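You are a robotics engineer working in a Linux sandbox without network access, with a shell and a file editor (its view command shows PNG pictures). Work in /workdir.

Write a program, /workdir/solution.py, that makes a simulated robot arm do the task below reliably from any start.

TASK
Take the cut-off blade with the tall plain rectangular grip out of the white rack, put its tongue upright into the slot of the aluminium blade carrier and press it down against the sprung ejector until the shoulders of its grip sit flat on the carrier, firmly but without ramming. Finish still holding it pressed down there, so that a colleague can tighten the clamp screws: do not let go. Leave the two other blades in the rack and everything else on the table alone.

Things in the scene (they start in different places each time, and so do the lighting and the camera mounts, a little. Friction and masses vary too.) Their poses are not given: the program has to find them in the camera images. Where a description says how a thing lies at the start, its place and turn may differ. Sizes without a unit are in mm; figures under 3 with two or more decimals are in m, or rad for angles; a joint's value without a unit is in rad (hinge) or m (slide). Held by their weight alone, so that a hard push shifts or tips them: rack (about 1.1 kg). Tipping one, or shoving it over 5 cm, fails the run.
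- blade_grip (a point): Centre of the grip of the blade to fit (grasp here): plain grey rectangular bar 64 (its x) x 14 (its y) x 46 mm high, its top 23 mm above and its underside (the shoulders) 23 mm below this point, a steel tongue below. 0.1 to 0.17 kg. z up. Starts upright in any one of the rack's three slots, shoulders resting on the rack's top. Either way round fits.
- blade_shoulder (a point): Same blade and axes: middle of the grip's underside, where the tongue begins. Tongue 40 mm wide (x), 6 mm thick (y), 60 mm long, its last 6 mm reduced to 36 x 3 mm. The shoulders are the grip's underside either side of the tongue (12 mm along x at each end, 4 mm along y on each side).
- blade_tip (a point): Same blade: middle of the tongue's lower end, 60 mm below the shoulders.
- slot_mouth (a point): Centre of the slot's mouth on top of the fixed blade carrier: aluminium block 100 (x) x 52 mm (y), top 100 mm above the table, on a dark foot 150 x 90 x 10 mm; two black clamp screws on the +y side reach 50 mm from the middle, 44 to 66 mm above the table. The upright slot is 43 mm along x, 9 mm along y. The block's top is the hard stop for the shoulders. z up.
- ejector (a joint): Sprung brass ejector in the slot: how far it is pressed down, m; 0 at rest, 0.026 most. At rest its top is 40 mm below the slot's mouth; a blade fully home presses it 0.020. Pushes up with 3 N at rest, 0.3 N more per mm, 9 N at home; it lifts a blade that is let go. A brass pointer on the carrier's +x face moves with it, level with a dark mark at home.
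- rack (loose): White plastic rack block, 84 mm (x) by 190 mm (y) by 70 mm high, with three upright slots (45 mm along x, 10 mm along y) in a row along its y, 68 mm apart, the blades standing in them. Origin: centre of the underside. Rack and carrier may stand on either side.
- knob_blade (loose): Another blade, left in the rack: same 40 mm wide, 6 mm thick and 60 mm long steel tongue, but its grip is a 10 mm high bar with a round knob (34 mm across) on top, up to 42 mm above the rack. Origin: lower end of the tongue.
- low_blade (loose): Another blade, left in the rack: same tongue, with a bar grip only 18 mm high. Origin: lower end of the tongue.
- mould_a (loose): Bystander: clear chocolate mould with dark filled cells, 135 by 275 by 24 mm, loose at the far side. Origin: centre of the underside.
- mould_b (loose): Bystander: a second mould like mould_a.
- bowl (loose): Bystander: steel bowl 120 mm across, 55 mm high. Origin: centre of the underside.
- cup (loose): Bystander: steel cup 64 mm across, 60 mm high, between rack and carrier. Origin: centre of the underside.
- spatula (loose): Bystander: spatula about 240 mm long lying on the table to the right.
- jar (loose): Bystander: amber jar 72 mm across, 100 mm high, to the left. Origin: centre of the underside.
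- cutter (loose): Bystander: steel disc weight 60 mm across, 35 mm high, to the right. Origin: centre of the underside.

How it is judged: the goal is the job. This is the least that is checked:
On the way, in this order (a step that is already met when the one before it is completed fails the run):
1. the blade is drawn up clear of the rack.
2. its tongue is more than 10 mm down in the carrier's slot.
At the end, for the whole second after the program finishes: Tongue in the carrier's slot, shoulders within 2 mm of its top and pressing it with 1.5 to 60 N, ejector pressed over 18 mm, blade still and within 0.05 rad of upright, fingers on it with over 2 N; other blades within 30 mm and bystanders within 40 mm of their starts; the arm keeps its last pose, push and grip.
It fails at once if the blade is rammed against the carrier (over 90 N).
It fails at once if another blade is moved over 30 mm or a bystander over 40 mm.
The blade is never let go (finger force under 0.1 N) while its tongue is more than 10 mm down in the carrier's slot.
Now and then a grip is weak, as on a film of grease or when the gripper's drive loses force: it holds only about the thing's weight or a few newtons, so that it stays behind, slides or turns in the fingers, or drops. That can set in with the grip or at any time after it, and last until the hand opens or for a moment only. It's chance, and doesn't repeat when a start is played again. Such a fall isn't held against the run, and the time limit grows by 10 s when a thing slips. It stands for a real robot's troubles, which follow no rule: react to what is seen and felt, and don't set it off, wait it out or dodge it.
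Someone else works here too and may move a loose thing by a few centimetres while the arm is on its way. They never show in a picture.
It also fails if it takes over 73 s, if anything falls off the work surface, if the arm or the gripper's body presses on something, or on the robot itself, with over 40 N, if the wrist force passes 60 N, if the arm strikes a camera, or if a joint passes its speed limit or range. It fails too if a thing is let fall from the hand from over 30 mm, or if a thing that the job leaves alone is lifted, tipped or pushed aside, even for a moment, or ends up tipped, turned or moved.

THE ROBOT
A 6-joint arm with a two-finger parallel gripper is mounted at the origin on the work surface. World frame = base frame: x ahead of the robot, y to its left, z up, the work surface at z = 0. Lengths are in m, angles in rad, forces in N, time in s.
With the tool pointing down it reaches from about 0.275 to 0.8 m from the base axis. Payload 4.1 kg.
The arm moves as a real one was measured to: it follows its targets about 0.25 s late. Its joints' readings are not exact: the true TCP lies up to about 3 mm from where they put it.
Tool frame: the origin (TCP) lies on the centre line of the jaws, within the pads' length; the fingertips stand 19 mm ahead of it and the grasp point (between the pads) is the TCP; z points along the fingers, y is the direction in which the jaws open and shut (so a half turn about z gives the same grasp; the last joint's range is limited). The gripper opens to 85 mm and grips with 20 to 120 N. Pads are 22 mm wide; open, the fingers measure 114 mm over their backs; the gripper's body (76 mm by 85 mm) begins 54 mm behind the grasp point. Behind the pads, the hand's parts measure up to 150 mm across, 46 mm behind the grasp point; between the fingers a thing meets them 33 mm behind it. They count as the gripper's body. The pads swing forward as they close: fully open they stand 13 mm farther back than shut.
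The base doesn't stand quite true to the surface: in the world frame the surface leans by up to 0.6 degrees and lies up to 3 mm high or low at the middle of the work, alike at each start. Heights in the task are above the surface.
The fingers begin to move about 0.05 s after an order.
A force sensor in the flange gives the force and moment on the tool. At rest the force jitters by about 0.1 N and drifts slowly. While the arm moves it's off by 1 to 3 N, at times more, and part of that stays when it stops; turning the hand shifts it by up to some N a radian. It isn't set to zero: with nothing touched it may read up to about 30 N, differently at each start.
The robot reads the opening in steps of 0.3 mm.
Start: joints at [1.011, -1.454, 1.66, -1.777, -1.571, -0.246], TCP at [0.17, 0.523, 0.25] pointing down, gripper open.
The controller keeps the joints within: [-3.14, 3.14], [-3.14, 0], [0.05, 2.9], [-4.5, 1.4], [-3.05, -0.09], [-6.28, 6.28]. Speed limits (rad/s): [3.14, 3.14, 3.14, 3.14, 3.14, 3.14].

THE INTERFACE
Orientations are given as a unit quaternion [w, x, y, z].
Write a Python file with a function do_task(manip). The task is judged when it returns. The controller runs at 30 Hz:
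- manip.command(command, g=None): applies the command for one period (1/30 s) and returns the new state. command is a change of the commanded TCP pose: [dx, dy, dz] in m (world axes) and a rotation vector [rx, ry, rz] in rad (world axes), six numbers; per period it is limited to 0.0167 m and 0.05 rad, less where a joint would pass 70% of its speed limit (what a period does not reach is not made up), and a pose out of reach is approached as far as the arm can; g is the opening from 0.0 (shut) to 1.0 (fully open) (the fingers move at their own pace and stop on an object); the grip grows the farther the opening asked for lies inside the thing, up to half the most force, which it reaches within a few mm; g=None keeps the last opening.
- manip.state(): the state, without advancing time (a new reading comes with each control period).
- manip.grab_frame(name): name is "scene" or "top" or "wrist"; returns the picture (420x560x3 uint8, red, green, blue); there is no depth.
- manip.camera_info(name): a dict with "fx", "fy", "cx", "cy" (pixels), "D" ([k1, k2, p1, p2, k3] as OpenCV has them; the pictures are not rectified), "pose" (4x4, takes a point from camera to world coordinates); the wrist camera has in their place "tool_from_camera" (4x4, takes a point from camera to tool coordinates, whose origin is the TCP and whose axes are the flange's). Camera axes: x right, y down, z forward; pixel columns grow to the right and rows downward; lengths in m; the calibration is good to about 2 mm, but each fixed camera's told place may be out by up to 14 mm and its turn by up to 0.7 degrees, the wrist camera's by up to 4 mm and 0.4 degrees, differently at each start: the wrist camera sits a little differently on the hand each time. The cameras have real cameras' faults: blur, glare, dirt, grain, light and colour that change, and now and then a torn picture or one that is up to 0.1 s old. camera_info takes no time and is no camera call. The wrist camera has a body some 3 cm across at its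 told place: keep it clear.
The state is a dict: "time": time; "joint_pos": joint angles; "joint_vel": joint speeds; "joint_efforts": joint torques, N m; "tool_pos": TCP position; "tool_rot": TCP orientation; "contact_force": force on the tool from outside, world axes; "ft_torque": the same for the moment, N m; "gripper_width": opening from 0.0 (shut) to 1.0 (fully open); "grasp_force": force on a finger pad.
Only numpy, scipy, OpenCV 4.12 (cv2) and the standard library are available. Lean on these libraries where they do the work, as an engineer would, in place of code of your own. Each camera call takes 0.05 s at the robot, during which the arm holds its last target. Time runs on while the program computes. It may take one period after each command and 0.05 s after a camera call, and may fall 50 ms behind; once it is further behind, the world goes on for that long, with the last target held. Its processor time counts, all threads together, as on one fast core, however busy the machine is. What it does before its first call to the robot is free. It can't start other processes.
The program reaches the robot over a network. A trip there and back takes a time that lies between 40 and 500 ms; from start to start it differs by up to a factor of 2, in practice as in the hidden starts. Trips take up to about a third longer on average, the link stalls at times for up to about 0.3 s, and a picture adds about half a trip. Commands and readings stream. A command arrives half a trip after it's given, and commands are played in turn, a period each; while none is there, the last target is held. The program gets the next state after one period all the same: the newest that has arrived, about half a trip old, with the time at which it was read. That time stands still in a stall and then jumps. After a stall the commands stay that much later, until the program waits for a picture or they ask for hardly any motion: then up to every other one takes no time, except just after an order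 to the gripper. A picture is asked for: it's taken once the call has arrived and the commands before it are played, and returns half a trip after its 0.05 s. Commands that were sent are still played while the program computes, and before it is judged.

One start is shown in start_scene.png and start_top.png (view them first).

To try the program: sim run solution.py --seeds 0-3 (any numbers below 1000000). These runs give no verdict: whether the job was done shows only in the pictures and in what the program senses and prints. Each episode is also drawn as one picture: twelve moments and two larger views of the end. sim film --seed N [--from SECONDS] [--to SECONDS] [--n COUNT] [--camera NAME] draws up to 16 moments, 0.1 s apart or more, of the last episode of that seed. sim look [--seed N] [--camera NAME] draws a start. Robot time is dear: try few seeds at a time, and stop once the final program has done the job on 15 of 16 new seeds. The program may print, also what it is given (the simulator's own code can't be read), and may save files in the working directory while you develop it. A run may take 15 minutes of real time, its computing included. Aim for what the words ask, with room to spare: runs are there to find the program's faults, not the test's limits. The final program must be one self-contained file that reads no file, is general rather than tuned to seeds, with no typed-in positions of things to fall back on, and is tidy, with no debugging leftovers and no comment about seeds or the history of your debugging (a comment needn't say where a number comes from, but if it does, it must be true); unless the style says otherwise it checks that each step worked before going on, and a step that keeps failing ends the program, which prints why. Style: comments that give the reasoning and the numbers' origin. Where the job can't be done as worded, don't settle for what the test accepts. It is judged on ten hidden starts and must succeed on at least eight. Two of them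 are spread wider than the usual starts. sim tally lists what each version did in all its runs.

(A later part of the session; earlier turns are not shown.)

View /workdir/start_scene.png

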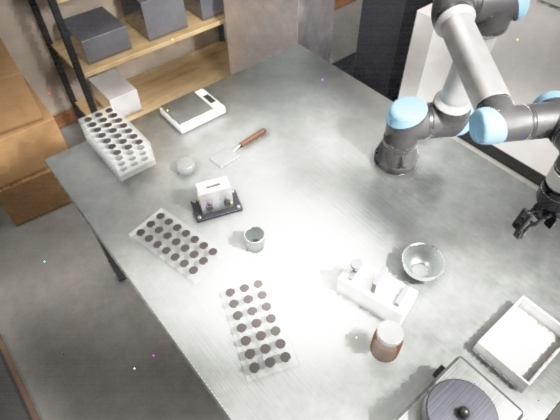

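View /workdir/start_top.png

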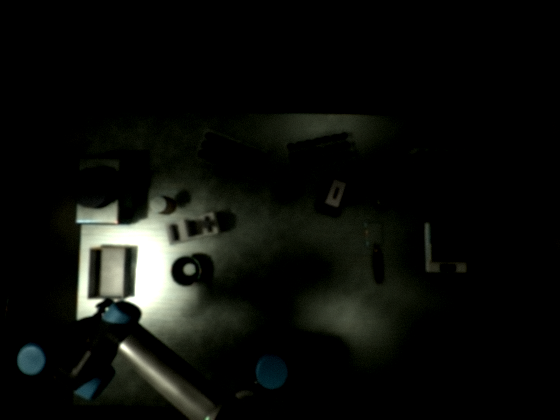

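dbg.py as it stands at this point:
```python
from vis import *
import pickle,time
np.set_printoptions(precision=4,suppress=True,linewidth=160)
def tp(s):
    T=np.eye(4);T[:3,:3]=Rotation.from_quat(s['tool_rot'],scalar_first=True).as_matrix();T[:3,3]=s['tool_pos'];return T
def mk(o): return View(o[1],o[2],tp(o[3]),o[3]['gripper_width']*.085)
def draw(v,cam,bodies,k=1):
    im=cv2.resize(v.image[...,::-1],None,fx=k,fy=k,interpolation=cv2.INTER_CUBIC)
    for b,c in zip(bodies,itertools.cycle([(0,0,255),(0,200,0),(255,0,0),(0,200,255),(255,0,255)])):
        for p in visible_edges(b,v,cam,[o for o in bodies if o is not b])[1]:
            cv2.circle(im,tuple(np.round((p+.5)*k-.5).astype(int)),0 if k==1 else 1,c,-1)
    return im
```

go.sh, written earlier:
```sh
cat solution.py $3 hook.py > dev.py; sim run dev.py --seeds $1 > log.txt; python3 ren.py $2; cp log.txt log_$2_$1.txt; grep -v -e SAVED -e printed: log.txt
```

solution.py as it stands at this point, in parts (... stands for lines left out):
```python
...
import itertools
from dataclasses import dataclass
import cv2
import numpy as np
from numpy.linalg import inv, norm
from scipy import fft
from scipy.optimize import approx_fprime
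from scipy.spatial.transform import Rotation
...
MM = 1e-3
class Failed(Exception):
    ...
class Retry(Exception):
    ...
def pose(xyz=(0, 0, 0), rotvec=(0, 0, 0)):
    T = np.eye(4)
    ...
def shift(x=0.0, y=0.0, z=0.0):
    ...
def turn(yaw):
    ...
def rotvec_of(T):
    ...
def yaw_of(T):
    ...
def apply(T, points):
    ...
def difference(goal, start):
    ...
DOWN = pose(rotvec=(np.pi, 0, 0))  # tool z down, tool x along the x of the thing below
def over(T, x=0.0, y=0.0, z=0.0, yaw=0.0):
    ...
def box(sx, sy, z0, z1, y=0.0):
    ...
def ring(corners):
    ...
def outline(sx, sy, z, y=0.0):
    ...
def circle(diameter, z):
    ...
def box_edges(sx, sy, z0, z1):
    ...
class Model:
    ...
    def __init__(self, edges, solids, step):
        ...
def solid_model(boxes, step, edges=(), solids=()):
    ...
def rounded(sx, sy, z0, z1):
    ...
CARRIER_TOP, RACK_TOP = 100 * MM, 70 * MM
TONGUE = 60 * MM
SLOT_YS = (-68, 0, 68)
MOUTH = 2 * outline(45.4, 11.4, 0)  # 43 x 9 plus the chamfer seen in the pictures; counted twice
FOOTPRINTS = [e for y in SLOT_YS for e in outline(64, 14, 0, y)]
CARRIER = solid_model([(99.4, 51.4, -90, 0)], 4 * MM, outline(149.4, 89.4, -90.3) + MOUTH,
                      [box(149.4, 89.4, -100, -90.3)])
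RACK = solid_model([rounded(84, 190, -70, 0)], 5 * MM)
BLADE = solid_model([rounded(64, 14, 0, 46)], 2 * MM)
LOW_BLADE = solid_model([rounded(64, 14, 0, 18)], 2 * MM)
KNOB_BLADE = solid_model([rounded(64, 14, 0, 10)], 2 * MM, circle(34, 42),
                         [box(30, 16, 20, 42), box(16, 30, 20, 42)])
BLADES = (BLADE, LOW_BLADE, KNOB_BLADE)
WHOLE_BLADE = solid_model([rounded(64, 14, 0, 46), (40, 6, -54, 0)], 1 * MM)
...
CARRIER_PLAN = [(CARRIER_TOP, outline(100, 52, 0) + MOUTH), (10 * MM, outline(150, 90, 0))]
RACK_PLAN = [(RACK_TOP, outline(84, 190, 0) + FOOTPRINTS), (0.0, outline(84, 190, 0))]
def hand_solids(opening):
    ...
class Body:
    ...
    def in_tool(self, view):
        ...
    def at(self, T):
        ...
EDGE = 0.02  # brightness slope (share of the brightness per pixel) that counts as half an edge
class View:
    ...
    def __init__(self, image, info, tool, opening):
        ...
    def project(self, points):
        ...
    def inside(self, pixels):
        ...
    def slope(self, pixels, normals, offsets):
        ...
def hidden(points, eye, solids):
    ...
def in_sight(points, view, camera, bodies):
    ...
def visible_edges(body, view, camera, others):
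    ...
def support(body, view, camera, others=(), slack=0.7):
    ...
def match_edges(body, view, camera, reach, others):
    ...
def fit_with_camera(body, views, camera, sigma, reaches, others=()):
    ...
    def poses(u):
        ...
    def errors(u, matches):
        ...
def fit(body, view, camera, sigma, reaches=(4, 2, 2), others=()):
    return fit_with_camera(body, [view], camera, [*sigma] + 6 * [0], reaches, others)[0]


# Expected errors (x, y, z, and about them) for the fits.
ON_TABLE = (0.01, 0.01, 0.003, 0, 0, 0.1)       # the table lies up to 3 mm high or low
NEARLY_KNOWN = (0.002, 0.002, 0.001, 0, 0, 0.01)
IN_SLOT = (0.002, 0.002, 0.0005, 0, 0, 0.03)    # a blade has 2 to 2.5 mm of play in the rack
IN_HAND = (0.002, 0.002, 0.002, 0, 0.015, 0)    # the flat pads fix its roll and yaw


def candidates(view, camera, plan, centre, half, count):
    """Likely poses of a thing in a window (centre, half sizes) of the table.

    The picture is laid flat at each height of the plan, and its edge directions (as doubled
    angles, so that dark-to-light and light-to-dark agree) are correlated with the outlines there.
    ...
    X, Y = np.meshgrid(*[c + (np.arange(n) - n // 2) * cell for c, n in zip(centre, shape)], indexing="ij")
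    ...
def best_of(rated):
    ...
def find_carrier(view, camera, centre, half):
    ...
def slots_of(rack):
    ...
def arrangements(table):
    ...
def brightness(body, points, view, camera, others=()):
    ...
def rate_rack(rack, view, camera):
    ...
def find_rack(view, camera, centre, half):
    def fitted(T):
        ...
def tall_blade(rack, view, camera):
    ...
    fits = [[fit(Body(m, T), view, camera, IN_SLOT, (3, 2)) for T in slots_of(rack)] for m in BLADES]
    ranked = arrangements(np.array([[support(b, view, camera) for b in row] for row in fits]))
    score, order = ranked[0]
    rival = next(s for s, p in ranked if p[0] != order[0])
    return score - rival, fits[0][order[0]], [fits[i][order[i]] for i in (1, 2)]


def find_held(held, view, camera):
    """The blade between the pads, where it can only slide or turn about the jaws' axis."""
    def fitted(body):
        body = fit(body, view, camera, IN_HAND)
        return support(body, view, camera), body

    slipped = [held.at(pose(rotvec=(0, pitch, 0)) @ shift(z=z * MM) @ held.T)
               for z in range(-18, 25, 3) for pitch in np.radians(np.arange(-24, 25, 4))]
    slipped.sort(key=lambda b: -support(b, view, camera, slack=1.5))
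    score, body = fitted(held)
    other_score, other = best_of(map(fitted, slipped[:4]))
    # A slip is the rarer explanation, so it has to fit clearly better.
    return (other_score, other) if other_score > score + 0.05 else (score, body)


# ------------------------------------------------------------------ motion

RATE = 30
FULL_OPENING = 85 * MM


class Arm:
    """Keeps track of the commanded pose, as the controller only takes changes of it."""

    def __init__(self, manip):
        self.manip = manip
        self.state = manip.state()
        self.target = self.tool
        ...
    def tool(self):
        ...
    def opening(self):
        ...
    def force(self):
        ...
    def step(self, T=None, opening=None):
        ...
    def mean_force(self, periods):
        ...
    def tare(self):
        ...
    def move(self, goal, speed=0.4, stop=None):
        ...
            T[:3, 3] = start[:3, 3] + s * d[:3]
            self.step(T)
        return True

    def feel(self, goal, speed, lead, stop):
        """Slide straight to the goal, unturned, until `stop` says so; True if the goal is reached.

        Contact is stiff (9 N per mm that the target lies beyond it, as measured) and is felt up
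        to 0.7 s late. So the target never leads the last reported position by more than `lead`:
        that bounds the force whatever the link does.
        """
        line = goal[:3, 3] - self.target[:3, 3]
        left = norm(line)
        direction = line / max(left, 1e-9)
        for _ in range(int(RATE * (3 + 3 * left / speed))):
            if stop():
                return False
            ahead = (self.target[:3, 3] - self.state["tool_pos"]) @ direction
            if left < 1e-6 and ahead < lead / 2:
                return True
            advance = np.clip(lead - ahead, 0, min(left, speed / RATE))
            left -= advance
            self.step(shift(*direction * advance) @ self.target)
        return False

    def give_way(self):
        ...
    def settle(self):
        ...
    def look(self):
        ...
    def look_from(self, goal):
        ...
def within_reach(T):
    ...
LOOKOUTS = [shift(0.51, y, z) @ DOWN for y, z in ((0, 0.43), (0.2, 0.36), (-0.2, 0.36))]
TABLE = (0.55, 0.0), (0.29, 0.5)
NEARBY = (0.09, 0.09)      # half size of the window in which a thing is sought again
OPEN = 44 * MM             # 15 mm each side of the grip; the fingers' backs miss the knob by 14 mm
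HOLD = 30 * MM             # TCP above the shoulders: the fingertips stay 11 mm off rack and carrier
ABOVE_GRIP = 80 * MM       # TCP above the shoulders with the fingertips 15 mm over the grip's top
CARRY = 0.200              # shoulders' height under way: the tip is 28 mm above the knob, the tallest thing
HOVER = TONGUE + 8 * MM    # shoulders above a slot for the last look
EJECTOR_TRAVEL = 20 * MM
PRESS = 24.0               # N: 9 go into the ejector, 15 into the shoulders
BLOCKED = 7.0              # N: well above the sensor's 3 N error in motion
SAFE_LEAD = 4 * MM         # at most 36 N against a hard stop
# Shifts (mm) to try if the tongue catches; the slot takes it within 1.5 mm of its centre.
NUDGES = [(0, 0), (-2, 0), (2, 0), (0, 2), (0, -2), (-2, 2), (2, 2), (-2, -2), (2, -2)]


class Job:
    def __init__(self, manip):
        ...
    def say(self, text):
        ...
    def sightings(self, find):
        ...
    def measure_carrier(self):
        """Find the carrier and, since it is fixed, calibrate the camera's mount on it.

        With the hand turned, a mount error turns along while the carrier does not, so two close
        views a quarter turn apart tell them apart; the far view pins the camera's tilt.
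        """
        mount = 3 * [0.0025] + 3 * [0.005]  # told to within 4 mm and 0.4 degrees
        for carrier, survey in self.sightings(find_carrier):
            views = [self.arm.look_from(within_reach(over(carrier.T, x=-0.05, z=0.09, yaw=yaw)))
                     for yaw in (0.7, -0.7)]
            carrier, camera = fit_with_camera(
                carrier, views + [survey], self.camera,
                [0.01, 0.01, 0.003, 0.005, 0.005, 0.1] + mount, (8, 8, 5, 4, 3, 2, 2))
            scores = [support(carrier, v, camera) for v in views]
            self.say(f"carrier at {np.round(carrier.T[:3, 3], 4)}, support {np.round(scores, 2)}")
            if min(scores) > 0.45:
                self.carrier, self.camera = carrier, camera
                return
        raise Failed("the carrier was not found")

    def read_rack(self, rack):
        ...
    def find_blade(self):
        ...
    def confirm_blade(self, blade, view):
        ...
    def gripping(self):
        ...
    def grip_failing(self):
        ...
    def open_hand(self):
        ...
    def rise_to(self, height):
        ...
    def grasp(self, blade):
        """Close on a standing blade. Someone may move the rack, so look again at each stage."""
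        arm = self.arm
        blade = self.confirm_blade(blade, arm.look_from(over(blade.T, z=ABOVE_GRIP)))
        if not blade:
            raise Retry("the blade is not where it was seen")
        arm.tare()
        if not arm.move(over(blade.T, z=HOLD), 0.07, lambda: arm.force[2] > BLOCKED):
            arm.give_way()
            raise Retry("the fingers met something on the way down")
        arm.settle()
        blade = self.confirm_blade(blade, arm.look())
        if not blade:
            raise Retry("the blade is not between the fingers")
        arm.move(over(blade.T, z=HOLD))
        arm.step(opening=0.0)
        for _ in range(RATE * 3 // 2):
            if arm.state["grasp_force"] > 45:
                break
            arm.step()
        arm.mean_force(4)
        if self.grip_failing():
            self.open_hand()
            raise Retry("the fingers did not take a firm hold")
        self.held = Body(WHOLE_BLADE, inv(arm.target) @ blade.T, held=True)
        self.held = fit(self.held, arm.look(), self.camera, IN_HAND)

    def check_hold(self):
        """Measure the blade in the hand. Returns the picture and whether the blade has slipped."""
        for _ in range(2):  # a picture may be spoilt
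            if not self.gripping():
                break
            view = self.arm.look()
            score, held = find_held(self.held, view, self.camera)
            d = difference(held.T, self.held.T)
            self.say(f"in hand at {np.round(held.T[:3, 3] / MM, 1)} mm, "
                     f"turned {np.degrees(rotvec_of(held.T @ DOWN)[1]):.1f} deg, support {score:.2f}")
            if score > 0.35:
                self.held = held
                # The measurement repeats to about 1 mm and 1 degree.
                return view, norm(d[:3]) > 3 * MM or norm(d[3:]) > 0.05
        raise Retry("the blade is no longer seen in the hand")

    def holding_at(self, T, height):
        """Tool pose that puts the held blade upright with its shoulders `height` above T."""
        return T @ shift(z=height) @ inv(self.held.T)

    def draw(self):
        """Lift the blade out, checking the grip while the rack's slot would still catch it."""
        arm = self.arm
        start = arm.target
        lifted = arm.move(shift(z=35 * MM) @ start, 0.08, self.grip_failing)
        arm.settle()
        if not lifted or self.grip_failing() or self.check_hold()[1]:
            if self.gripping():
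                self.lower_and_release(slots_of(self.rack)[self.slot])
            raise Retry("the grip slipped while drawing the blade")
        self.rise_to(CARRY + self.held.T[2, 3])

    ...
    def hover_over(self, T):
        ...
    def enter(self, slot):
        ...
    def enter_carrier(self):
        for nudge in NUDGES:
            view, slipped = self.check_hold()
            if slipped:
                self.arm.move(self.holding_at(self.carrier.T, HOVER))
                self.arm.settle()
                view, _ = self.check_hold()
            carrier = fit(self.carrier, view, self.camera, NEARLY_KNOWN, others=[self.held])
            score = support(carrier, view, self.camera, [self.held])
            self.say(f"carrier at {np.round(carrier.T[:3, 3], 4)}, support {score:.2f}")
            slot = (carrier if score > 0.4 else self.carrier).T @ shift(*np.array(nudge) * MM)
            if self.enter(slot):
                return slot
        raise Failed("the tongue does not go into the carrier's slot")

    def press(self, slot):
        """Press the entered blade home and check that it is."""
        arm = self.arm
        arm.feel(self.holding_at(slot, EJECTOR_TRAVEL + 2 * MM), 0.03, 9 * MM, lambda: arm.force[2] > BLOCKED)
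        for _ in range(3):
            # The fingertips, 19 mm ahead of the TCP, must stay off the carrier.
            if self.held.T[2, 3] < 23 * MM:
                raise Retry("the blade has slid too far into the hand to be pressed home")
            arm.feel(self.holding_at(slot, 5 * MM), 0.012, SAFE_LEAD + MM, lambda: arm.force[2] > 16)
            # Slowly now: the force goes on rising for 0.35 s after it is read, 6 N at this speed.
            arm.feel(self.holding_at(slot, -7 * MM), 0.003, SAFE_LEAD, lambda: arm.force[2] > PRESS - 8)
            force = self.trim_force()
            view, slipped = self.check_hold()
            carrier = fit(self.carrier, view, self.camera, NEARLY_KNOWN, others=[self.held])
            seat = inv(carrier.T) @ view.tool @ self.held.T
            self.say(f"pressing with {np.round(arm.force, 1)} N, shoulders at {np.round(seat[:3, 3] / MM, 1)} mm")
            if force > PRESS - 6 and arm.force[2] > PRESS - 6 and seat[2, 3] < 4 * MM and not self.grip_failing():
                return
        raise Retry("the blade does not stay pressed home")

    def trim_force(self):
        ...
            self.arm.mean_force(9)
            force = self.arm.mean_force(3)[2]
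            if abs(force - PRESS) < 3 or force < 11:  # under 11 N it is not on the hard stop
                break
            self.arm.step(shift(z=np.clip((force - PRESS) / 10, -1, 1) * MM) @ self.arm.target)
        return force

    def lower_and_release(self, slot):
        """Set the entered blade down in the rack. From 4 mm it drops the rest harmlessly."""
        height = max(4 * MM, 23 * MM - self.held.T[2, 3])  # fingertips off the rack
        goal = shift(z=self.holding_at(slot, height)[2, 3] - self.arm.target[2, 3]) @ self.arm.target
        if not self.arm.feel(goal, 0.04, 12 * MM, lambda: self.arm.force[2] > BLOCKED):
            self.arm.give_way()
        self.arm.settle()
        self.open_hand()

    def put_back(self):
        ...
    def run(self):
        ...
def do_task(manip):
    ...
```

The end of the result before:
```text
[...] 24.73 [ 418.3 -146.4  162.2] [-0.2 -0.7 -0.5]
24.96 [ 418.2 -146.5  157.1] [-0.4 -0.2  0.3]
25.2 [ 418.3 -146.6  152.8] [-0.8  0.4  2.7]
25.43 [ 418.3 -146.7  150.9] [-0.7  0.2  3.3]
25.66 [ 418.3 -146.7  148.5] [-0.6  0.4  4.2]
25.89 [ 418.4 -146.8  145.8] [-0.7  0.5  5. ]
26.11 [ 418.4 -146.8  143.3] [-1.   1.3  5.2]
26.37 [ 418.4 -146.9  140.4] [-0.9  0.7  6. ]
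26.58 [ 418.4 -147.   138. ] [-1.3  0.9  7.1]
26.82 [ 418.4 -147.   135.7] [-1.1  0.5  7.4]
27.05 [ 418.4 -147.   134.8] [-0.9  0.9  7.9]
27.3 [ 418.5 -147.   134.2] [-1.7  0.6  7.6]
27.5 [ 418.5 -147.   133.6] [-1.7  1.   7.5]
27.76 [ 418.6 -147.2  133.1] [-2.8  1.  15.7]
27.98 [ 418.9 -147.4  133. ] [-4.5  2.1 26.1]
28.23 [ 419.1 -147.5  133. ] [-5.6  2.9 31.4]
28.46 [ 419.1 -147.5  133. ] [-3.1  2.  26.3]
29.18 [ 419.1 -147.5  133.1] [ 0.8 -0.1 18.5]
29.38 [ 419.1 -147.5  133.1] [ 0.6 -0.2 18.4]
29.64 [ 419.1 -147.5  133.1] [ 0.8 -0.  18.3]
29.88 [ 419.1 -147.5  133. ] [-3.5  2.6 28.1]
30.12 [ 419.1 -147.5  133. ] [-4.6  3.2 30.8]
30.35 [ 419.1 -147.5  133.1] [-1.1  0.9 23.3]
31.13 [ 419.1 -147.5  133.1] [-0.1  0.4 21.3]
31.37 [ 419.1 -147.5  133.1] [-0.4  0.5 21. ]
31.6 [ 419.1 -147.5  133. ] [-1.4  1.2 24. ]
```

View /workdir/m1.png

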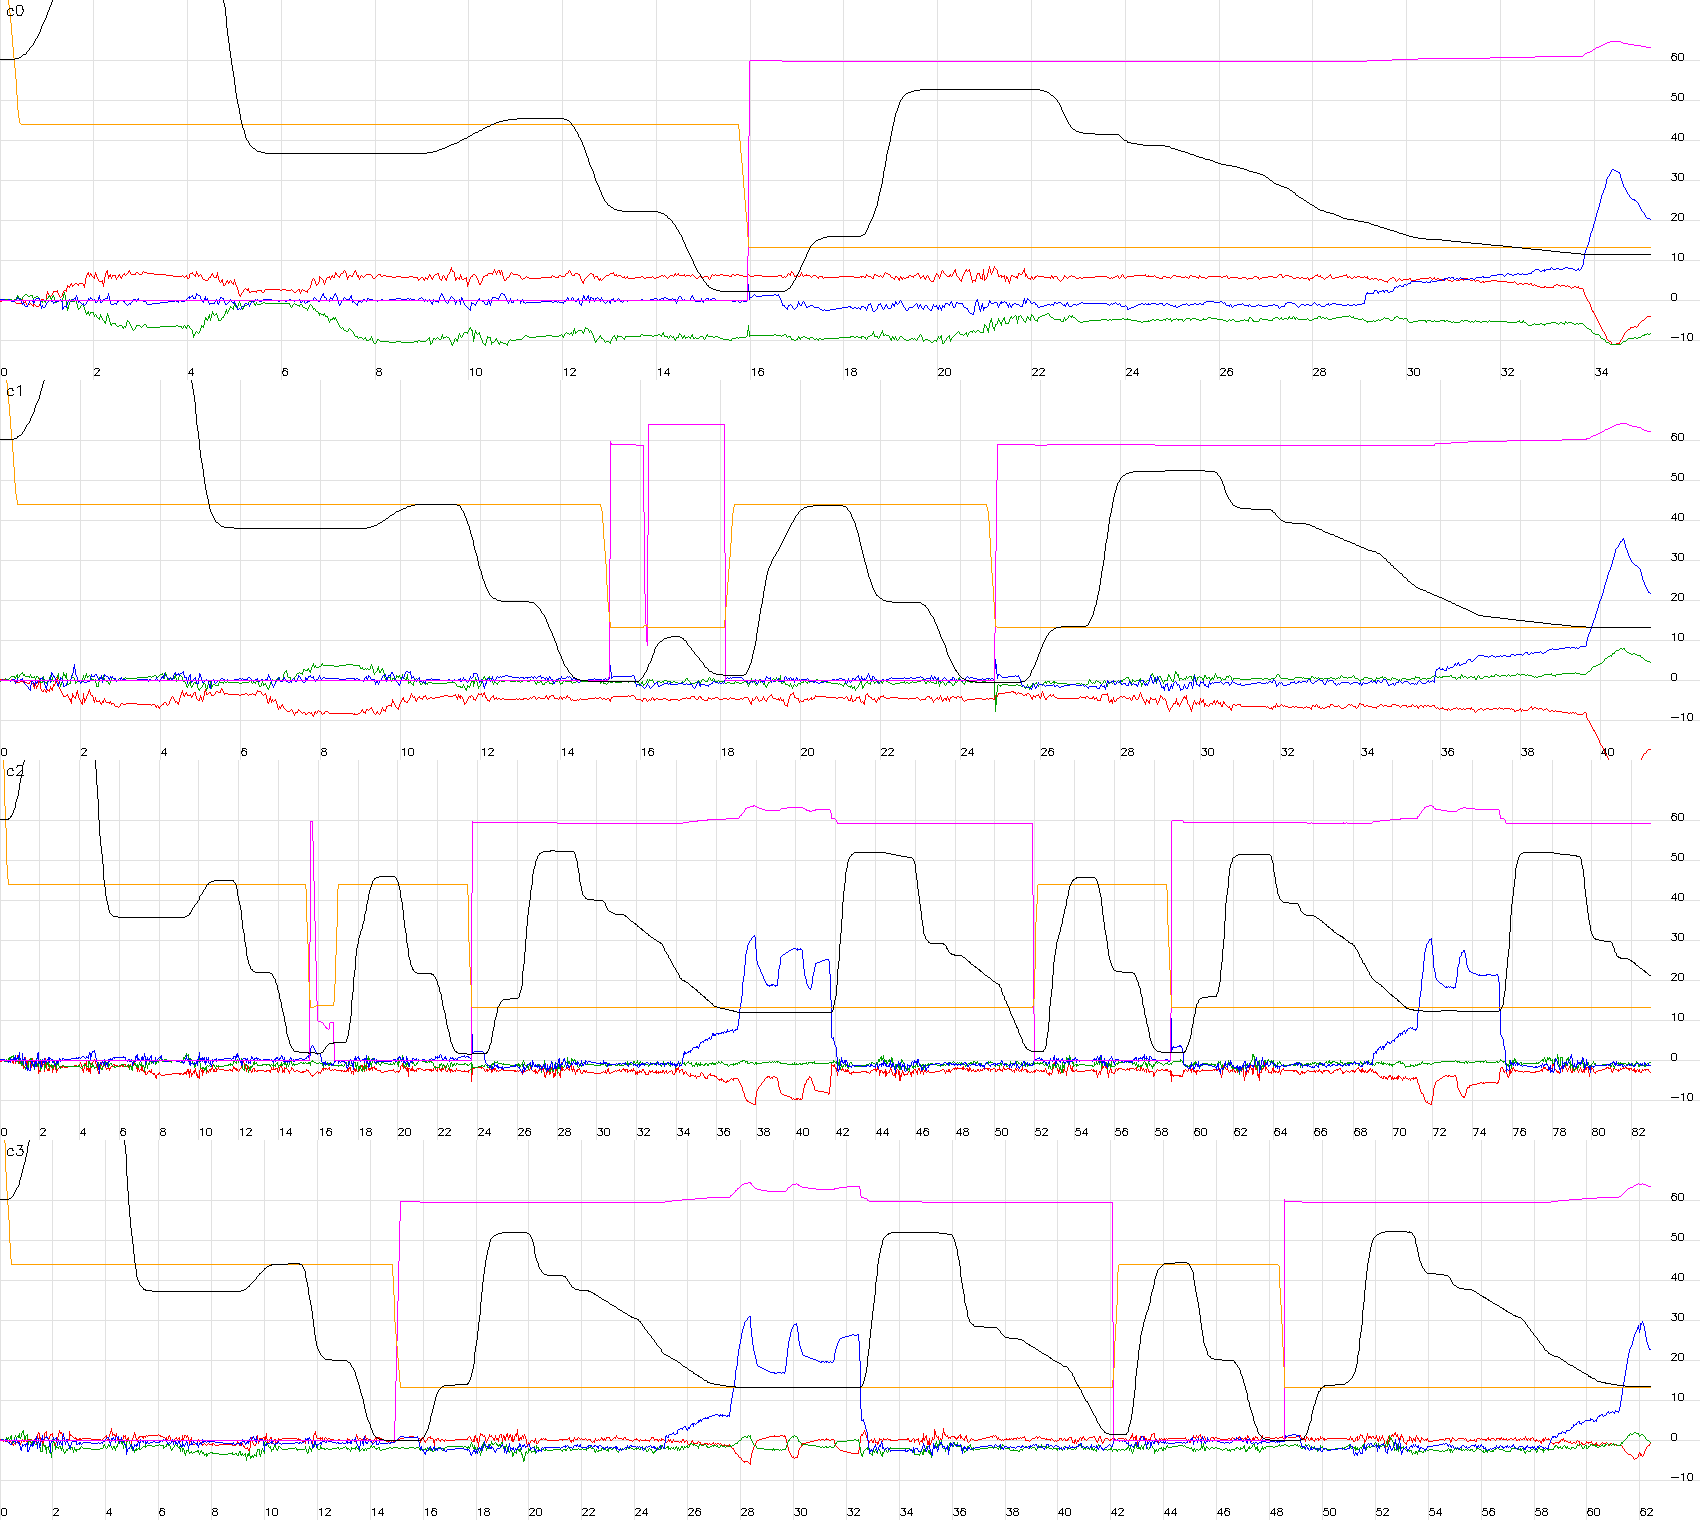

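```bash
cd /workdir; cat > dbg.py <<'E'
from solution import *
import solution as S, pickle,time
np.set_printoptions(precision=2,suppress=True,linewidth=160)
def tp(s):
    T=np.eye(4);T[:3,:3]=Rotation.from_quat(s['tool_rot'],scalar_first=True).as_matrix();T[:3,3]=s['tool_pos'];return T
def mk(o,gamma=1):
    im=o[1] if gamma==1 else ((o[1]/255.)**gamma*255).astype(np.float32)
    v=View(im,o[2],tp(o[3]),o[3]['gripper_width']*.085); v.image=o[1]; v.s=o[3]; return v
def draw(v,cam,bodies,k=1):
    im=cv2.resize(v.image[...,::-1],None,fx=k,fy=k,interpolation=cv2.INTER_CUBIC)
    for b,c in zip(bodies,itertools.cycle([(0,0,255),(0,200,0),(255,0,0),(0,200,255),(255,0,255)])):
        for p in visible_edges(b,v,cam,[o for o in bodies if o is not b])[1]:
            cv2.circle(im,tuple(np.round((p+.5)*k-.5).astype(int)),0 if k<3 else 1,c,-1)
    return im
def calib(V):
    cam=V[0].info['tool_from_camera']; c=find_carrier(V[0],cam,*TABLE)[1]
    return fit_with_camera(c,V[:3],cam,[0.01, 0.01, 0.003, 0.007, 0.007, 0.1]+3*[.0025]+3*[.005],(8,8,5,4,3,2,2))
E
cat > t7.py <<'E'
from dbg import *
ims=[]
for f in ('c0','c1','c2','c3'):
  r=pickle.load(open(f'd/{f}.pkl','rb'))
  for g in (1,2.2):
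    V=[mk(o,g) for o in r['views']]; c,cam=calib(V); d=inv(V[0].info['tool_from_camera'])@cam
    print(f,g,c.T[:3,3]*1e3,np.degrees(rotvec_of(c.T)),d[:3,3]*1e3,np.degrees(rotvec_of(d)))
    H=[v for v in V if v.s['gripper_width']<.2][:7]; out=[]
    for v in H:
        h=fit(Body(WHOLE_BLADE,shift(z=.03)@DOWN,True),v,cam,IN_HAND,(6,4,2,2)); out.append(np.r_[h.T[:3,3]*1e3,np.degrees(rotvec_of(h.T@DOWN)[1]),apply(h.T,np.array([0,0,-.054]))[0]*1e3,support(h,v,cam)])
        if g==1 and len(out) in(1,3,4,5) : ims.append(draw(v,cam,[h],4)[680:1480,880:1200])
    print(np.array(out).T)
cv2.imwrite('m1.png',np.vstack([np.hstack(ims[:6]),np.hstack(ims[-8:-2])]))
E
python3 t7.py
```

View /workdir/m1.png

```text
c0 1 [506.48 286.56  99.99] [-0.01  0.2  13.29] [-0.78 -3.41 -2.13] [-0.1   0.11 -0.64]
[[-0.06 -1.05 -0.55 -0.32]
 [ 1.01  0.75  0.51  0.9 ]
 [30.08 31.49 31.83 30.45]
 [ 0.09 -0.28 -0.26  0.59]
 [ 0.02 -1.32 -0.79  0.23]
 [ 0.69  0.67  0.61  0.6 ]]
c0 2.2 [506.41 286.39 100.37] [-0.    0.16 13.34] [-0.45 -3.19 -2.02] [-0.05  0.09 -0.69]
[[-0.65 -1.33 -0.76 -0.29]
 [ 0.91  0.92  0.79  0.88]
 [32.34 32.31 32.12 30.67]
 [ 0.46 -0.12 -0.14  0.78]
 [-0.22 -1.45 -0.9   0.44]
 [ 0.66  0.66  0.67  0.51]]
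c1 1 [ 607.78 -235.76  104.4 ] [-0.54 -0.02 -5.72] [ 0.82 -1.66 -0.84] [0.25 0.41 0.15]
[[ 0.68  0.95 -0.26  0.47  0.34]
 [-0.45 -0.04 -0.72 -0.76 -0.86]
 [29.86 28.41 31.49 29.44 29.94]
 [ 0.77  0.5   0.47  0.48  0.56]
 [ 1.41  1.42  0.18  0.92  0.87]
 [ 0.63  0.59  0.66  0.64  0.6 ]]
c1 2.2 [ 607.51 -235.69  104.75] [ 0.8   0.08 -5.3 ] [ 0.13 -2.91 -1.07] [-0.12  0.63 -0.15]
[[ 0.9   1.13 -0.23  0.79  0.6 ]
 [-0.26  0.   -0.65 -0.64 -0.87]
 [29.61 28.49 31.94 28.75 29.68]
 [ 0.38  0.3   0.27  0.12  0.34]
 [ 1.26  1.42  0.02  0.9   0.92]
 [ 0.64  0.61  0.62  0.67  0.6 ]]
c2 1 [443.23 117.04  96.99] [ -0.64   0.01 -25.71] [-0.83 -3.86 -2.74] [-0.08  0.01 -0.59]
[[-2.51 -0.15 -0.36  0.06  0.68  0.74 -0.53]
 [-0.33  0.27 -0.06 -0.12  0.45  0.48 -0.39]
 [31.17 28.08 29.61 30.9  27.38 27.25 31.85]
 [-0.79 -0.61 -0.21  0.69 -0.08 -0.05  0.56]
 [-3.25 -0.72 -0.55  0.71  0.6   0.69 -0.  ]
 [ 0.5   0.57  0.58  0.57  0.64  0.63  0.52]]
c2 2.2 [443.12 117.06  96.49] [ -0.67  -0.08 -25.66] [-1.01 -4.11 -2.37] [-0.12  0.04 -0.56]
[[-1.3  -0.04 -0.57  0.24 -0.22 -0.21 -0.19]
 [-0.46 -0.5  -0.45 -0.2  -0.52 -0.51 -0.51]
 [31.26 31.85 31.85 30.62 31.7  31.67 31.67]
 [ 0.12  0.72  0.21  0.53  0.52  0.54  0.55]
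 [-1.19  0.64 -0.37  0.74  0.27  0.3   0.33]
 [ 0.45  0.45  0.51  0.48  0.45  0.45  0.45]]
c3 1 [ 419.13 -148.79  100.92] [ -1.18  -0.23 -19.45] [-0.3  -1.28 -1.82] [-0.04  0.19 -0.4 ]
[[ 0.27 -0.21  0.48  0.15  0.23  0.09  0.34]
 [ 0.24  0.15  0.51  0.45  0.44  0.44  0.28]
 [29.38 30.04 28.41 28.72 28.67 28.8  29.42]
 [ 0.3  -1.27  0.21 -0.03  0.02 -0.06  0.38]
 [ 0.56 -1.41  0.68  0.13  0.25  0.03  0.7 ]
 [ 0.59  0.6   0.76  0.74  0.73  0.73  0.74]]
c3 2.2 [ 418.02 -148.41  103.42] [  0.79  -0.37 -19.81] [-1.9  -2.6  -1.12] [-0.48  0.48 -0.24]
[[ 1.34 -0.26  1.11  0.81  0.93  0.8   1.13]
 [ 0.01 -0.56 -0.05 -0.18 -0.11 -0.15 -0.18]
 [26.86 28.81 26.56 27.2  26.89 27.08 26.94]
 [-0.14 -0.91 -0.38 -0.5  -0.5  -0.55 -0.27]
 [ 1.21 -1.12  0.75  0.33  0.46  0.28  0.88]
 [ 0.52  0.5   0.57  0.5   0.53  0.55  0.59]]
```

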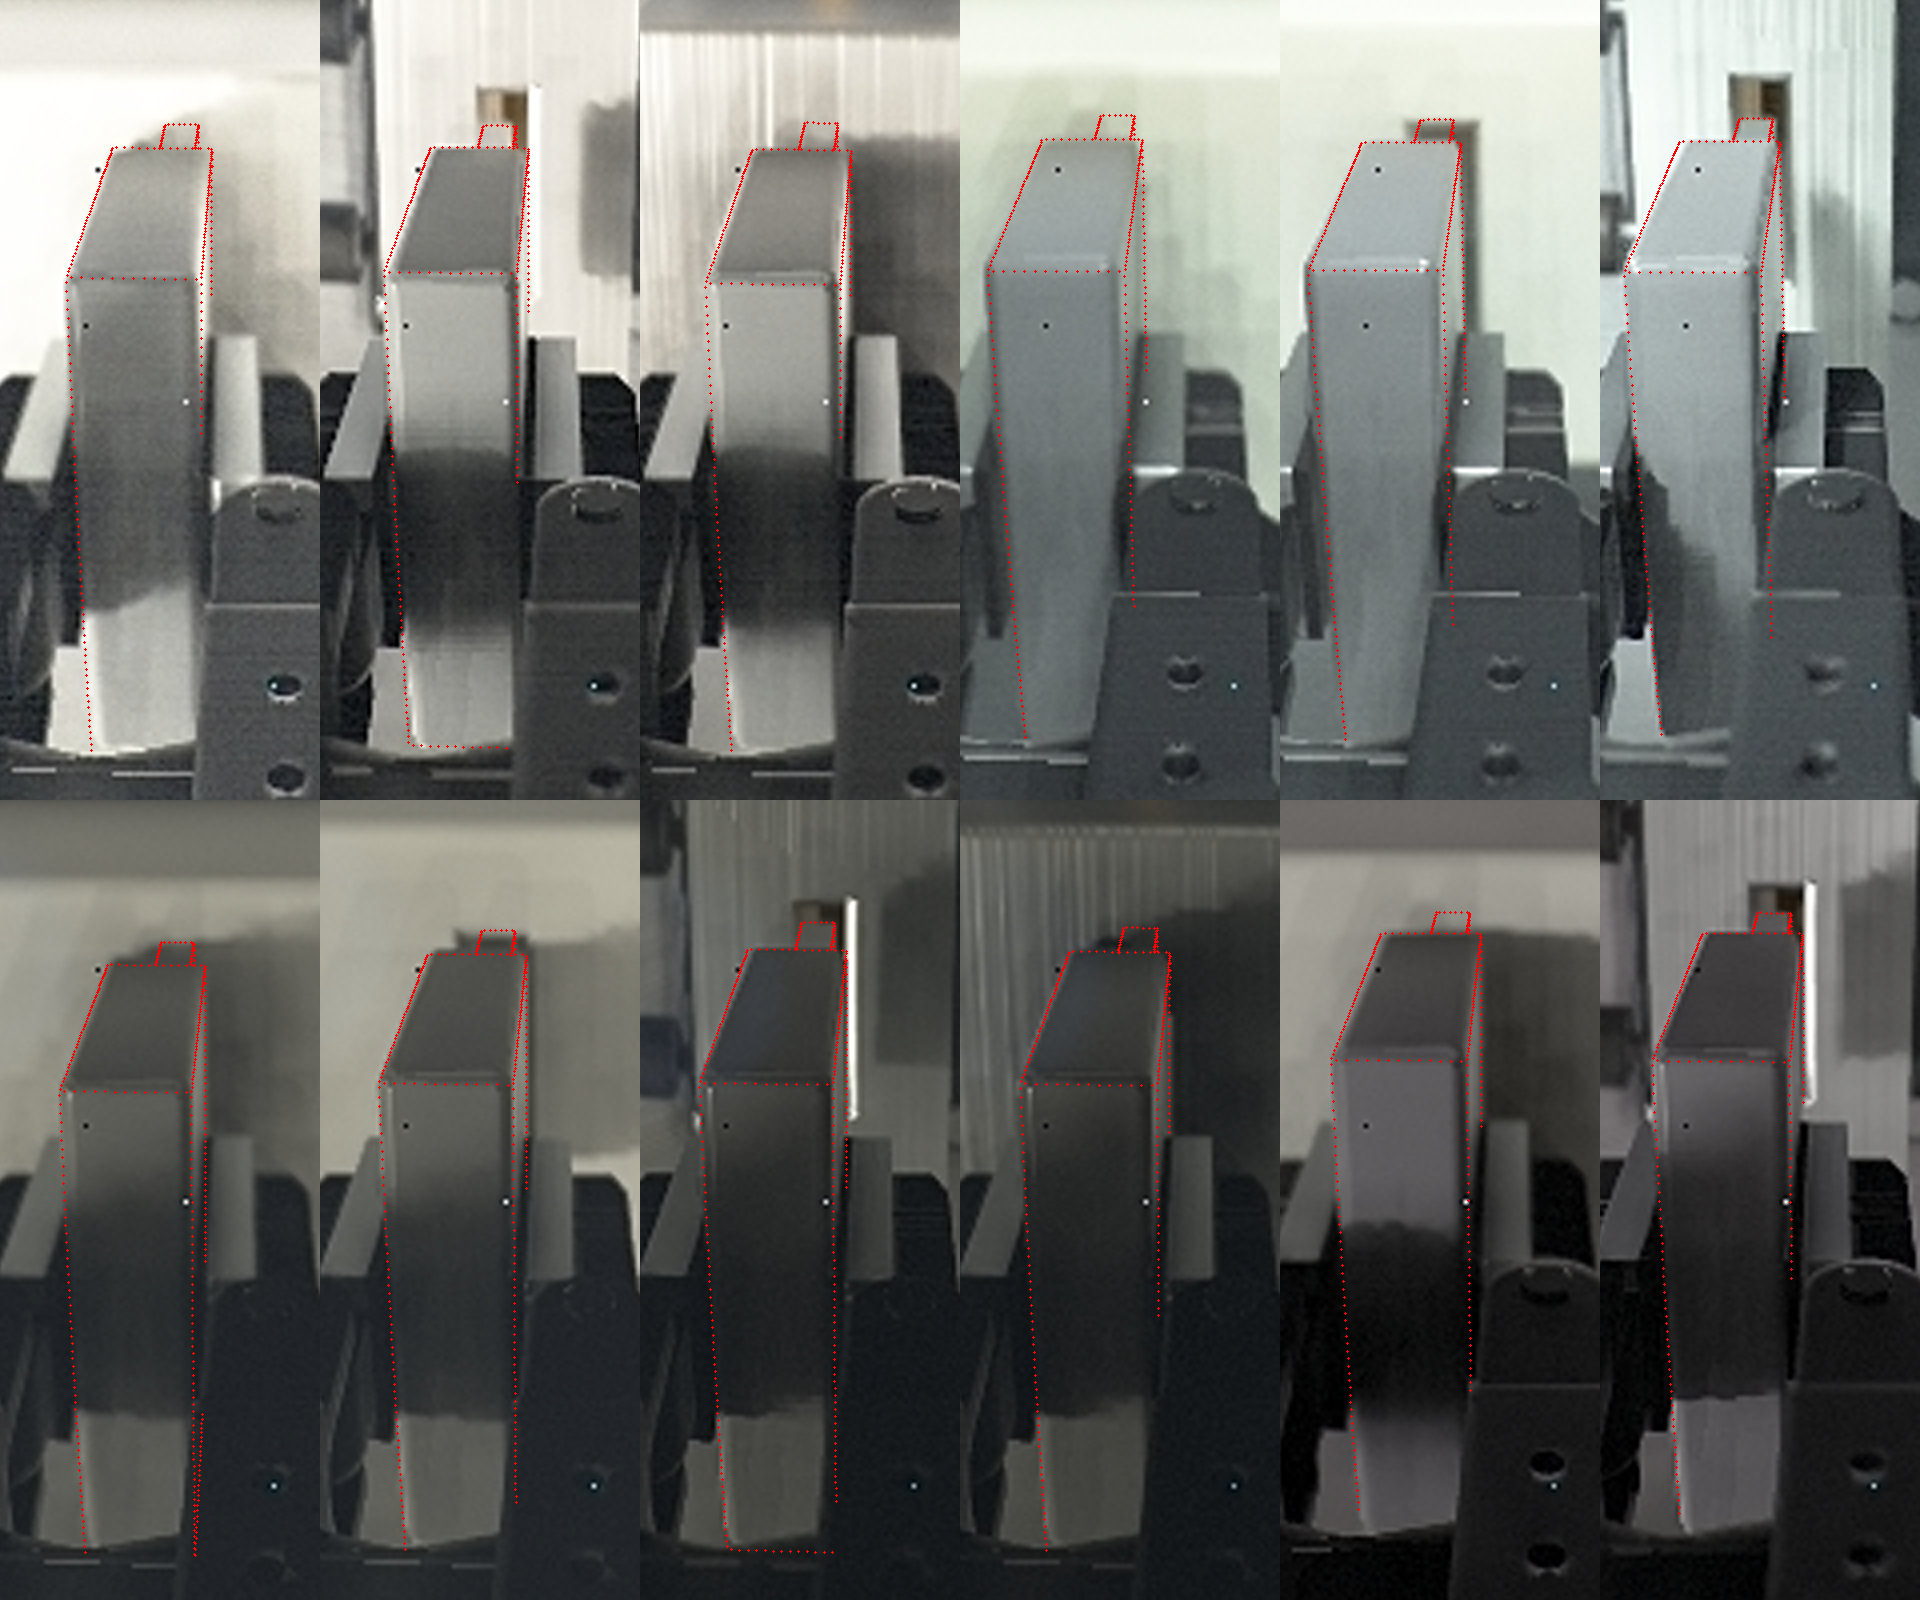

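```bash
cd /workdir; python3 - <<'E'
s=open('solution.py').read()
def rep(a,b):
    global s
    assert s.count(a)==1,a
    s=s.replace(a,b)
def between(a,b,new):
    global s
    i=s.index(a); j=s.index(b,i); s=s[:i]+new+s[j:]
rep('''IN_HAND = (0.002, 0.002, 0.002, 0, 0.015, 0)    # the flat pads fix its roll and yaw
''','''IN_HAND = (0.002, 0.002, 0.0004, 0, 0.012, 0)   # the pads fix roll and yaw, the grasp the height
SLIPPED = (0.003, 0.002, 0.003, 0, 0.04, 0)
''')
between('def find_held(','# ------------------------------------------------------------------ motion','''def find_held(held, view, camera):
    """The blade between the pads, where it can only slide or turn about the jaws' axis.

    Returns its support, the blade, and whether it has slipped from where it was.
    """
    def fitted(body, sigma):
        body = fit(body, view, camera, sigma)
        return support(body, view, camera), body

    guesses = [held.at(pose(rotvec=(0, pitch, 0)) @ shift(z=z * MM) @ held.T)
               for z in range(-18, 31, 4) for pitch in np.radians(np.arange(-25, 26, 5))]
    guesses.sort(key=lambda b: -support(b, view, camera, slack=2.0))
    score, body = fitted(held, IN_HAND)
    other_score, other = best_of(fitted(b, SLIPPED) for b in guesses[:5])
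    # Glints on the rounded edges move a free fit by up to 3 mm, so a slip must be larger
    # than that, and must fit clearly better.
    d = difference(other.T, held.T)
    if other_score > score + 0.07 and (norm(d[:3]) > 4 * MM or norm(d[3:]) > 0.04):
        return other_score, other, True
    return score, body, False


''')
between('    def check_hold(','    def holding_at','''    def check_hold(self):
        """Measure the blade in the hand. Returns the picture and whether the blade has slipped."""
        for _ in range(2):  # a picture may be spoilt
            if not self.gripping():
                break
            view = self.arm.look()
            score, held, slipped = find_held(self.held, view, self.camera)
            self.say(f"blade {'has slipped to' if slipped else 'held at'} {np.round(held.T[:3, 3] / MM, 1)} mm, "
                     f"turned {np.degrees(rotvec_of(held.T @ DOWN)[1]):.1f} deg, support {score:.2f}")
            if score > 0.35:
                self.held = held
                return view, slipped
        raise Retry("the blade is no longer seen in the hand")

''')
rep('''        self.held = fit(self.held, arm.look(), self.camera, IN_HAND)
''','')
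rep('''        lifted = arm.move(shift(z=35 * MM) @ start, 0.08, self.grip_failing)
        arm.settle()
        if not lifted or self.grip_failing() or self.check_hold()[1]:
''','''        arm.move(shift(z=35 * MM) @ start, 0.08, self.grip_failing)
        arm.settle()
        if self.grip_failing() or self.check_hold()[1]:
''')
rep('''            view, slipped = self.check_hold()
            if slipped:
''','''            view, slipped = self.check_hold()
            if self.grip_failing():
                raise Retry("the grip is too weak to press with")
            if slipped:
''')
between('    def press(','    def lower_and_release','''    def meet_ejector(self, slot):
        """Go down onto the ejector. Returns the TCP's height at which it was first touched."""
        arm, trace = self.arm, []

        def record():
            trace.append((arm.state["tool_pos"][2], arm.force[2]))
            return arm.force[2] > 14 or self.grip_failing()

        # Nothing hard lies on this stretch, which ends about 12 mm into the ejector's travel.
        arm.feel(self.holding_at(slot, 8 * MM), 0.03, 8 * MM, record)
        z, force = np.array(trace).T
        # The spring's law (3 N, and 0.3 N more per mm) is slid along the trace. Comparing
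        # variances leaves the sensor's drift out; the lowest touch stands for none felt.
        touches = np.arange(z.min() - 0.5 * MM, z.max() + 0.5 * MM, 0.2 * MM)
        pressed = (touches[:, None] - z) / MM
        touch = touches[np.var(force - (pressed > 0) * (3 + 0.3 * pressed), axis=1).argmin()]
        if self.grip_failing() or touch - z.min() < 2 * MM:
            arm.give_way()
            raise Retry("the grip gives way on the ejector")
        return touch

    def press(self, slot):
        """Press the entered blade home, and check by the ejector's travel that it is."""
        arm = self.arm
        touch = self.meet_ejector(slot)
        # The fingertips, 19 mm ahead of the TCP, must stay off the carrier even if the blade slides.
        lowest = max(touch - EJECTOR_TRAVEL - 8 * MM, slot[2, 3] + 20 * MM)

        def down_to(z, speed, lead):
            # 13 N is more than the ejector gives; the lag then adds some 12 N by itself.
            goal = shift(z=min(0.0, max(z, lowest) - arm.target[2, 3])) @ arm.target
            arm.feel(goal, speed, lead, lambda: arm.force[2] > 13 or self.grip_failing())

        down_to(touch - EJECTOR_TRAVEL + 1.5 * MM, 0.012, SAFE_LEAD + MM)
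        down_to(lowest, 0.003, SAFE_LEAD - 0.5 * MM)
        force = self.trim_force(lowest)
        travel = touch - arm.tool[2, 3]
        self.say(f"pressing with {np.round(arm.force, 1)} N, {travel / MM:.1f} mm past the ejector's top")
        if abs(force - PRESS) > 7 or travel < EJECTOR_TRAVEL - 2 * MM or self.grip_failing():
            raise Retry("the blade does not stay pressed home")

    def trim_force(self, lowest):
        """Bring the push to PRESS in small steps, letting each take effect."""
        arm = self.arm
        for tries_left in range(4, -1, -1):
            arm.mean_force(15)
            force = arm.mean_force(3)[2]
            if abs(force - PRESS) < 4 or force < 11 or not tries_left:  # under 11 N: not on the hard stop
                return force
            dz = np.clip((force - PRESS) / STIFFNESS, -MM, MM)
            arm.step(shift(z=max(dz, lowest - arm.target[2, 3])) @ arm.target)

''')
rep('SAFE_LEAD = 4 * MM         # at most 36 N against a hard stop','STIFFNESS = 12 / MM        # N/m against a hard stop; 7 to 12 N/mm measured, most near the base\nSAFE_LEAD = 3.5 * MM       # so at most 42 N')
rep("Contact is stiff (9 N per mm that the target lies beyond it, as measured) and is felt up\n        to 0.7 s late.","Contact is stiff (some 10 N per mm that the target lies beyond it) and is felt up\n        to 0.7 s late.")
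rep("0.005, 0.005, 0.1] + mount","0.007, 0.007, 0.1] + mount")
open('solution.py','w').write(s)
E
bash go.sh 4-11 c
```

```text
seed 4: ran (31.89 s, 1.2 s of it while the program computed)
  peaks (forces smoothed over 0.04 s; joint_speed as a share of its limit): {'wrist_N': 29.52, 'joint_speed': 0.42}
      8.9 s  carrier at [0.4899 0.2819 0.0972], support [0.7  0.88]
     11.8 s  rack at [ 0.6763 -0.1168  0.0698], score 0.72, blade margin 0.14
     13.6 s  blade at [ 0.6947 -0.0524  0.0697], support 0.62 (as the low one 0.63)
     15.7 s  blade at [ 0.6957 -0.0528  0.0694], support 0.68 (as the low one 0.51)
     18.0 s  blade held at [-1.   0.5 30. ] mm, turned -0.4 deg, support 0.66
     22.1 s  blade held at [-0.3  0.7 30. ] mm, turned 0.3 deg, support 0.70
     22.1 s  carrier at [0.4904 0.2817 0.097 ], support 0.65
     30.4 s  pressing with [-9.  -5.2 27.5] N, 20.3 mm past the ejector's top
     30.4 s  the blade is home and held pressed down
seed 5: ran (33.32 s, 1.5 s of it while the program computed)
  peaks (forces smoothed over 0.04 s; joint_speed as a share of its limit): {'wrist_N': 26.29, 'joint_speed': 0.43}
      8.9 s  carrier at [ 0.6007 -0.1606  0.0984], support [0.74 0.87]
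     11.9 s  rack at [0.4218 0.2408 0.0693], score 0.90, blade margin 0.25
     14.2 s  blade at [0.4306 0.3093 0.0689], support 0.62 (as the low one 0.46)
     16.3 s  blade at [0.4294 0.3092 0.0688], support 0.67 (as the low one 0.50)
     18.6 s  blade held at [-0.1  0.1 30.1] mm, turned 0.3 deg, support 0.63
     23.3 s  blade held at [ 0.4  0.4 30.2] mm, turned 0.5 deg, support 0.54
     23.3 s  carrier at [ 0.6007 -0.1601  0.0986], support 0.82
     31.9 s  pressing with [-6.6  2.5 25.9] N, 20.2 mm past the ejector's top
     31.9 s  the blade is home and held pressed down
seed 6: ran (30.98 s, 1.17 s of it while the program computed)
  peaks (forces smoothed over 0.04 s; joint_speed as a share of its limit): {'wrist_N': 23.94, 'joint_speed': 0.49}
      8.5 s  carrier at [0.5928 0.156  0.102 ], support [0.86 0.93]
     11.1 s  rack at [ 0.6177 -0.1945  0.0749], score 0.79, blade margin 0.16
     13.0 s  blade at [ 0.6191 -0.1945  0.0745], support 0.69 (as the low one 0.54)
     15.1 s  blade at [ 0.618  -0.1946  0.0745], support 0.60 (as the low one 0.44)
     17.5 s  blade held at [ 0.9  0.3 30.1] mm, turned -0.1 deg, support 0.53
     21.4 s  blade held at [-0.4  0.3 30.1] mm, turned 0.1 deg, support 0.59
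     21.4 s  carrier at [0.5925 0.1565 0.1023], support 0.90
     29.6 s  pressing with [-4.7 -1.  23.8] N, 20.0 mm past the ejector's top
     29.6 s  the blade is home and held pressed down
seed 7: ran (31.89 s, 1.4 s of it while the program computed)
  peaks (forces smoothed over 0.04 s; joint_speed as a share of its limit): {'wrist_N': 24.1, 'joint_speed': 0.48}
      8.9 s  carrier at [ 0.523  -0.2496  0.1031], support [0.76 0.85]
     12.1 s  rack at [0.5428 0.284  0.0681], score 0.70, blade margin 0.18
     13.9 s  blade at [0.5282 0.2186 0.068 ], support 0.64 (as the low one 0.41)
     15.9 s  blade at [0.5291 0.2185 0.0679], support 0.65 (as the low one 0.52)
     18.1 s  blade held at [-0.2 -0.7 29.9] mm, turned 0.0 deg, support 0.60
     22.4 s  blade held at [-0.2 -0.5 29.8] mm, turned 0.3 deg, support 0.65
     22.4 s  carrier at [ 0.5231 -0.2492  0.1031], support 0.86
     30.4 s  pressing with [-6.  3. 25.] N, 19.9 mm past the ejector's top
     30.4 s  the blade is home and held pressed down
seed 8: ran (32.35 s, 1.16 s of it while the program computed)
  peaks (forces smoothed over 0.04 s; joint_speed as a share of its limit): {'wrist_N': 25.66, 'joint_speed': 0.63}
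      8.7 s  carrier at [0.5574 0.1053 0.1017], support [0.77 0.92]
     11.5 s  rack at [ 0.4059 -0.2115  0.0732], score 0.76, blade margin 0.11
     13.6 s  blade at [ 0.4192 -0.2781  0.073 ], support 0.62 (as the low one 0.60)
     15.8 s  blade at [ 0.4189 -0.278   0.0729], support 0.75 (as the low one 0.46)
     18.0 s  blade held at [-0.1 -0.2 29.9] mm, turned 0.2 deg, support 0.56
     22.2 s  blade held at [ 0.2 -0.1 29.9] mm, turned 0.1 deg, support 0.68
     22.2 s  carrier at [0.5576 0.1057 0.1014], support 0.81
     30.9 s  pressing with [-7.1 -0.3 24.9] N, 20.1 mm past the ejector's top
     30.9 s  the blade is home and held pressed down
seed 9: ran (32.47 s, 1.27 s of it while the program computed)
  peaks (forces smoothed over 0.04 s; joint_speed as a share of its limit): {'wrist_N': 25.0, 'joint_speed': 0.5}
      8.9 s  carrier at [ 0.5822 -0.1976  0.1025], support [0.87 0.91]
     11.7 s  rack at [0.6152 0.2542 0.0683], score 0.75, blade margin 0.20
     13.6 s  blade at [0.6266 0.1882 0.0681], support 0.73 (as the low one 0.57)
     15.8 s  blade at [0.6259 0.1881 0.0681], support 0.69 (as the low one 0.57)
     18.1 s  blade held at [-0.4 -0.4 29.9] mm, turned -0.7 deg, support 0.61
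     22.2 s  blade held at [-0.2 -0.2 29.8] mm, turned -0.7 deg, support 0.59
     22.2 s  carrier at [ 0.5822 -0.1971  0.103 ], support 0.86
     31.0 s  pressing with [-4.8  2.6 25.8] N, 20.2 mm past the ejector's top
     31.0 s  the blade is home and held pressed down
seed 10: ran (31.15 s, 1.29 s of it while the program computed)
  peaks (forces smoothed over 0.04 s; joint_speed as a share of its limit): {'wrist_N': 27.71, 'joint_speed': 0.41}
      8.7 s  carrier at [0.6088 0.1576 0.099 ], support [0.75 0.86]
     11.6 s  rack at [ 0.4687 -0.3008  0.0738], score 0.82, blade margin 0.14
     13.5 s  blade at [ 0.4674 -0.3015  0.0736], support 0.62 (as the low one 0.56)
     15.5 s  blade at [ 0.4678 -0.3016  0.0734], support 0.75 (as the low one 0.48)
     17.6 s  blade held at [-1.   0.4 30.2] mm, turned -0.3 deg, support 0.68
     21.9 s  blade held at [ 0.1  0.3 30.3] mm, turned -0.1 deg, support 0.58
     21.9 s  carrier at [0.609  0.1577 0.099 ], support 0.78
     29.7 s  pressing with [-6.5 -0.5 27.6] N, 20.3 mm past the ejector's top
     29.7 s  the blade is home and held pressed down
seed 11: ran (24.52 s, 2.73 s of it while the program computed)
  peaks (forces smoothed over 0.04 s; joint_speed as a share of its limit): {'wrist_N': 8.66, 'joint_speed': 0.55}
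      8.8 s  carrier at [0.392  0.2639 0.099 ], support [0.81 0.5 ]
     11.4 s  rack at [ 0.4018 -0.1631  0.0732], score 0.76, blade margin 0.13
     13.4 s  blade at [ 0.4014 -0.1642  0.0729], support 0.66 (as the low one 0.39)
     15.6 s  blade at [ 0.4008 -0.164   0.0727], support 0.71 (as the low one 0.38)
     17.6 s  blade has slipped to [-25.8   0.5  53.5] mm, turned -26.5 deg, support 0.35
     18.0 s  blade has slipped to [-25.1   0.9  50. ] mm, turned -26.2 deg, support 0.34
     18.0 s  trying again: the blade is no longer seen in the hand
     20.0 s  blade has slipped to [-24.9   0.9  50.6] mm, turned -26.4 deg, support 0.31
     20.4 s  blade has slipped to [-24.4   0.9  50.7] mm, turned -26.4 deg, support 0.30
     20.4 s  trying again: the blade is no longer seen in the hand
     20.9 s  blade has slipped to [-23.7   1.   50.7] mm, turned -26.7 deg, support 0.29
     21.3 s  blade has slipped to [-23.6   1.   50.7] mm, turned -26.5 deg, support 0.30
     21.3 s  trying again: the blade is no longer seen in the hand
     21.7 s  blade has slipped to [-23.8   0.9  51.5] mm, turned -26.7 deg, support 0.30
     22.1 s  blade has slipped to [-24.6   0.9  50.4] mm, turned -26.3 deg, support 0.30
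     22.1 s  trying again: the blade is no longer seen in the hand
     22.6 s  blade has slipped to [-23.5   0.9  51. ] mm, turned -26.7 deg, support 0.29
     23.0 s  blade has slipped to [-26.6   0.5  53.3] mm, turned -26.7 deg, support 0.32
     23.0 s  trying again: the blade is no longer seen in the hand
     23.0 s  giving up: five attempts went wrong
seed 4 drawn, picture: /workdir/pics/film_24_4.png
seed 5 drawn, picture: /workdir/pics/film_24_5.png
seed 6 drawn, picture: /workdir/pics/film_24_6.png
seed 7 drawn, picture: /workdir/pics/film_24_7.png
seed 8 drawn, picture: /workdir/pics/film_24_8.png
seed 9 drawn, picture: /workdir/pics/film_24_9.png
seed 10 drawn, picture: /workdir/pics/film_24_10.png
seed 11 drawn, picture: /workdir/pics/film_24_11.png
8 run
```

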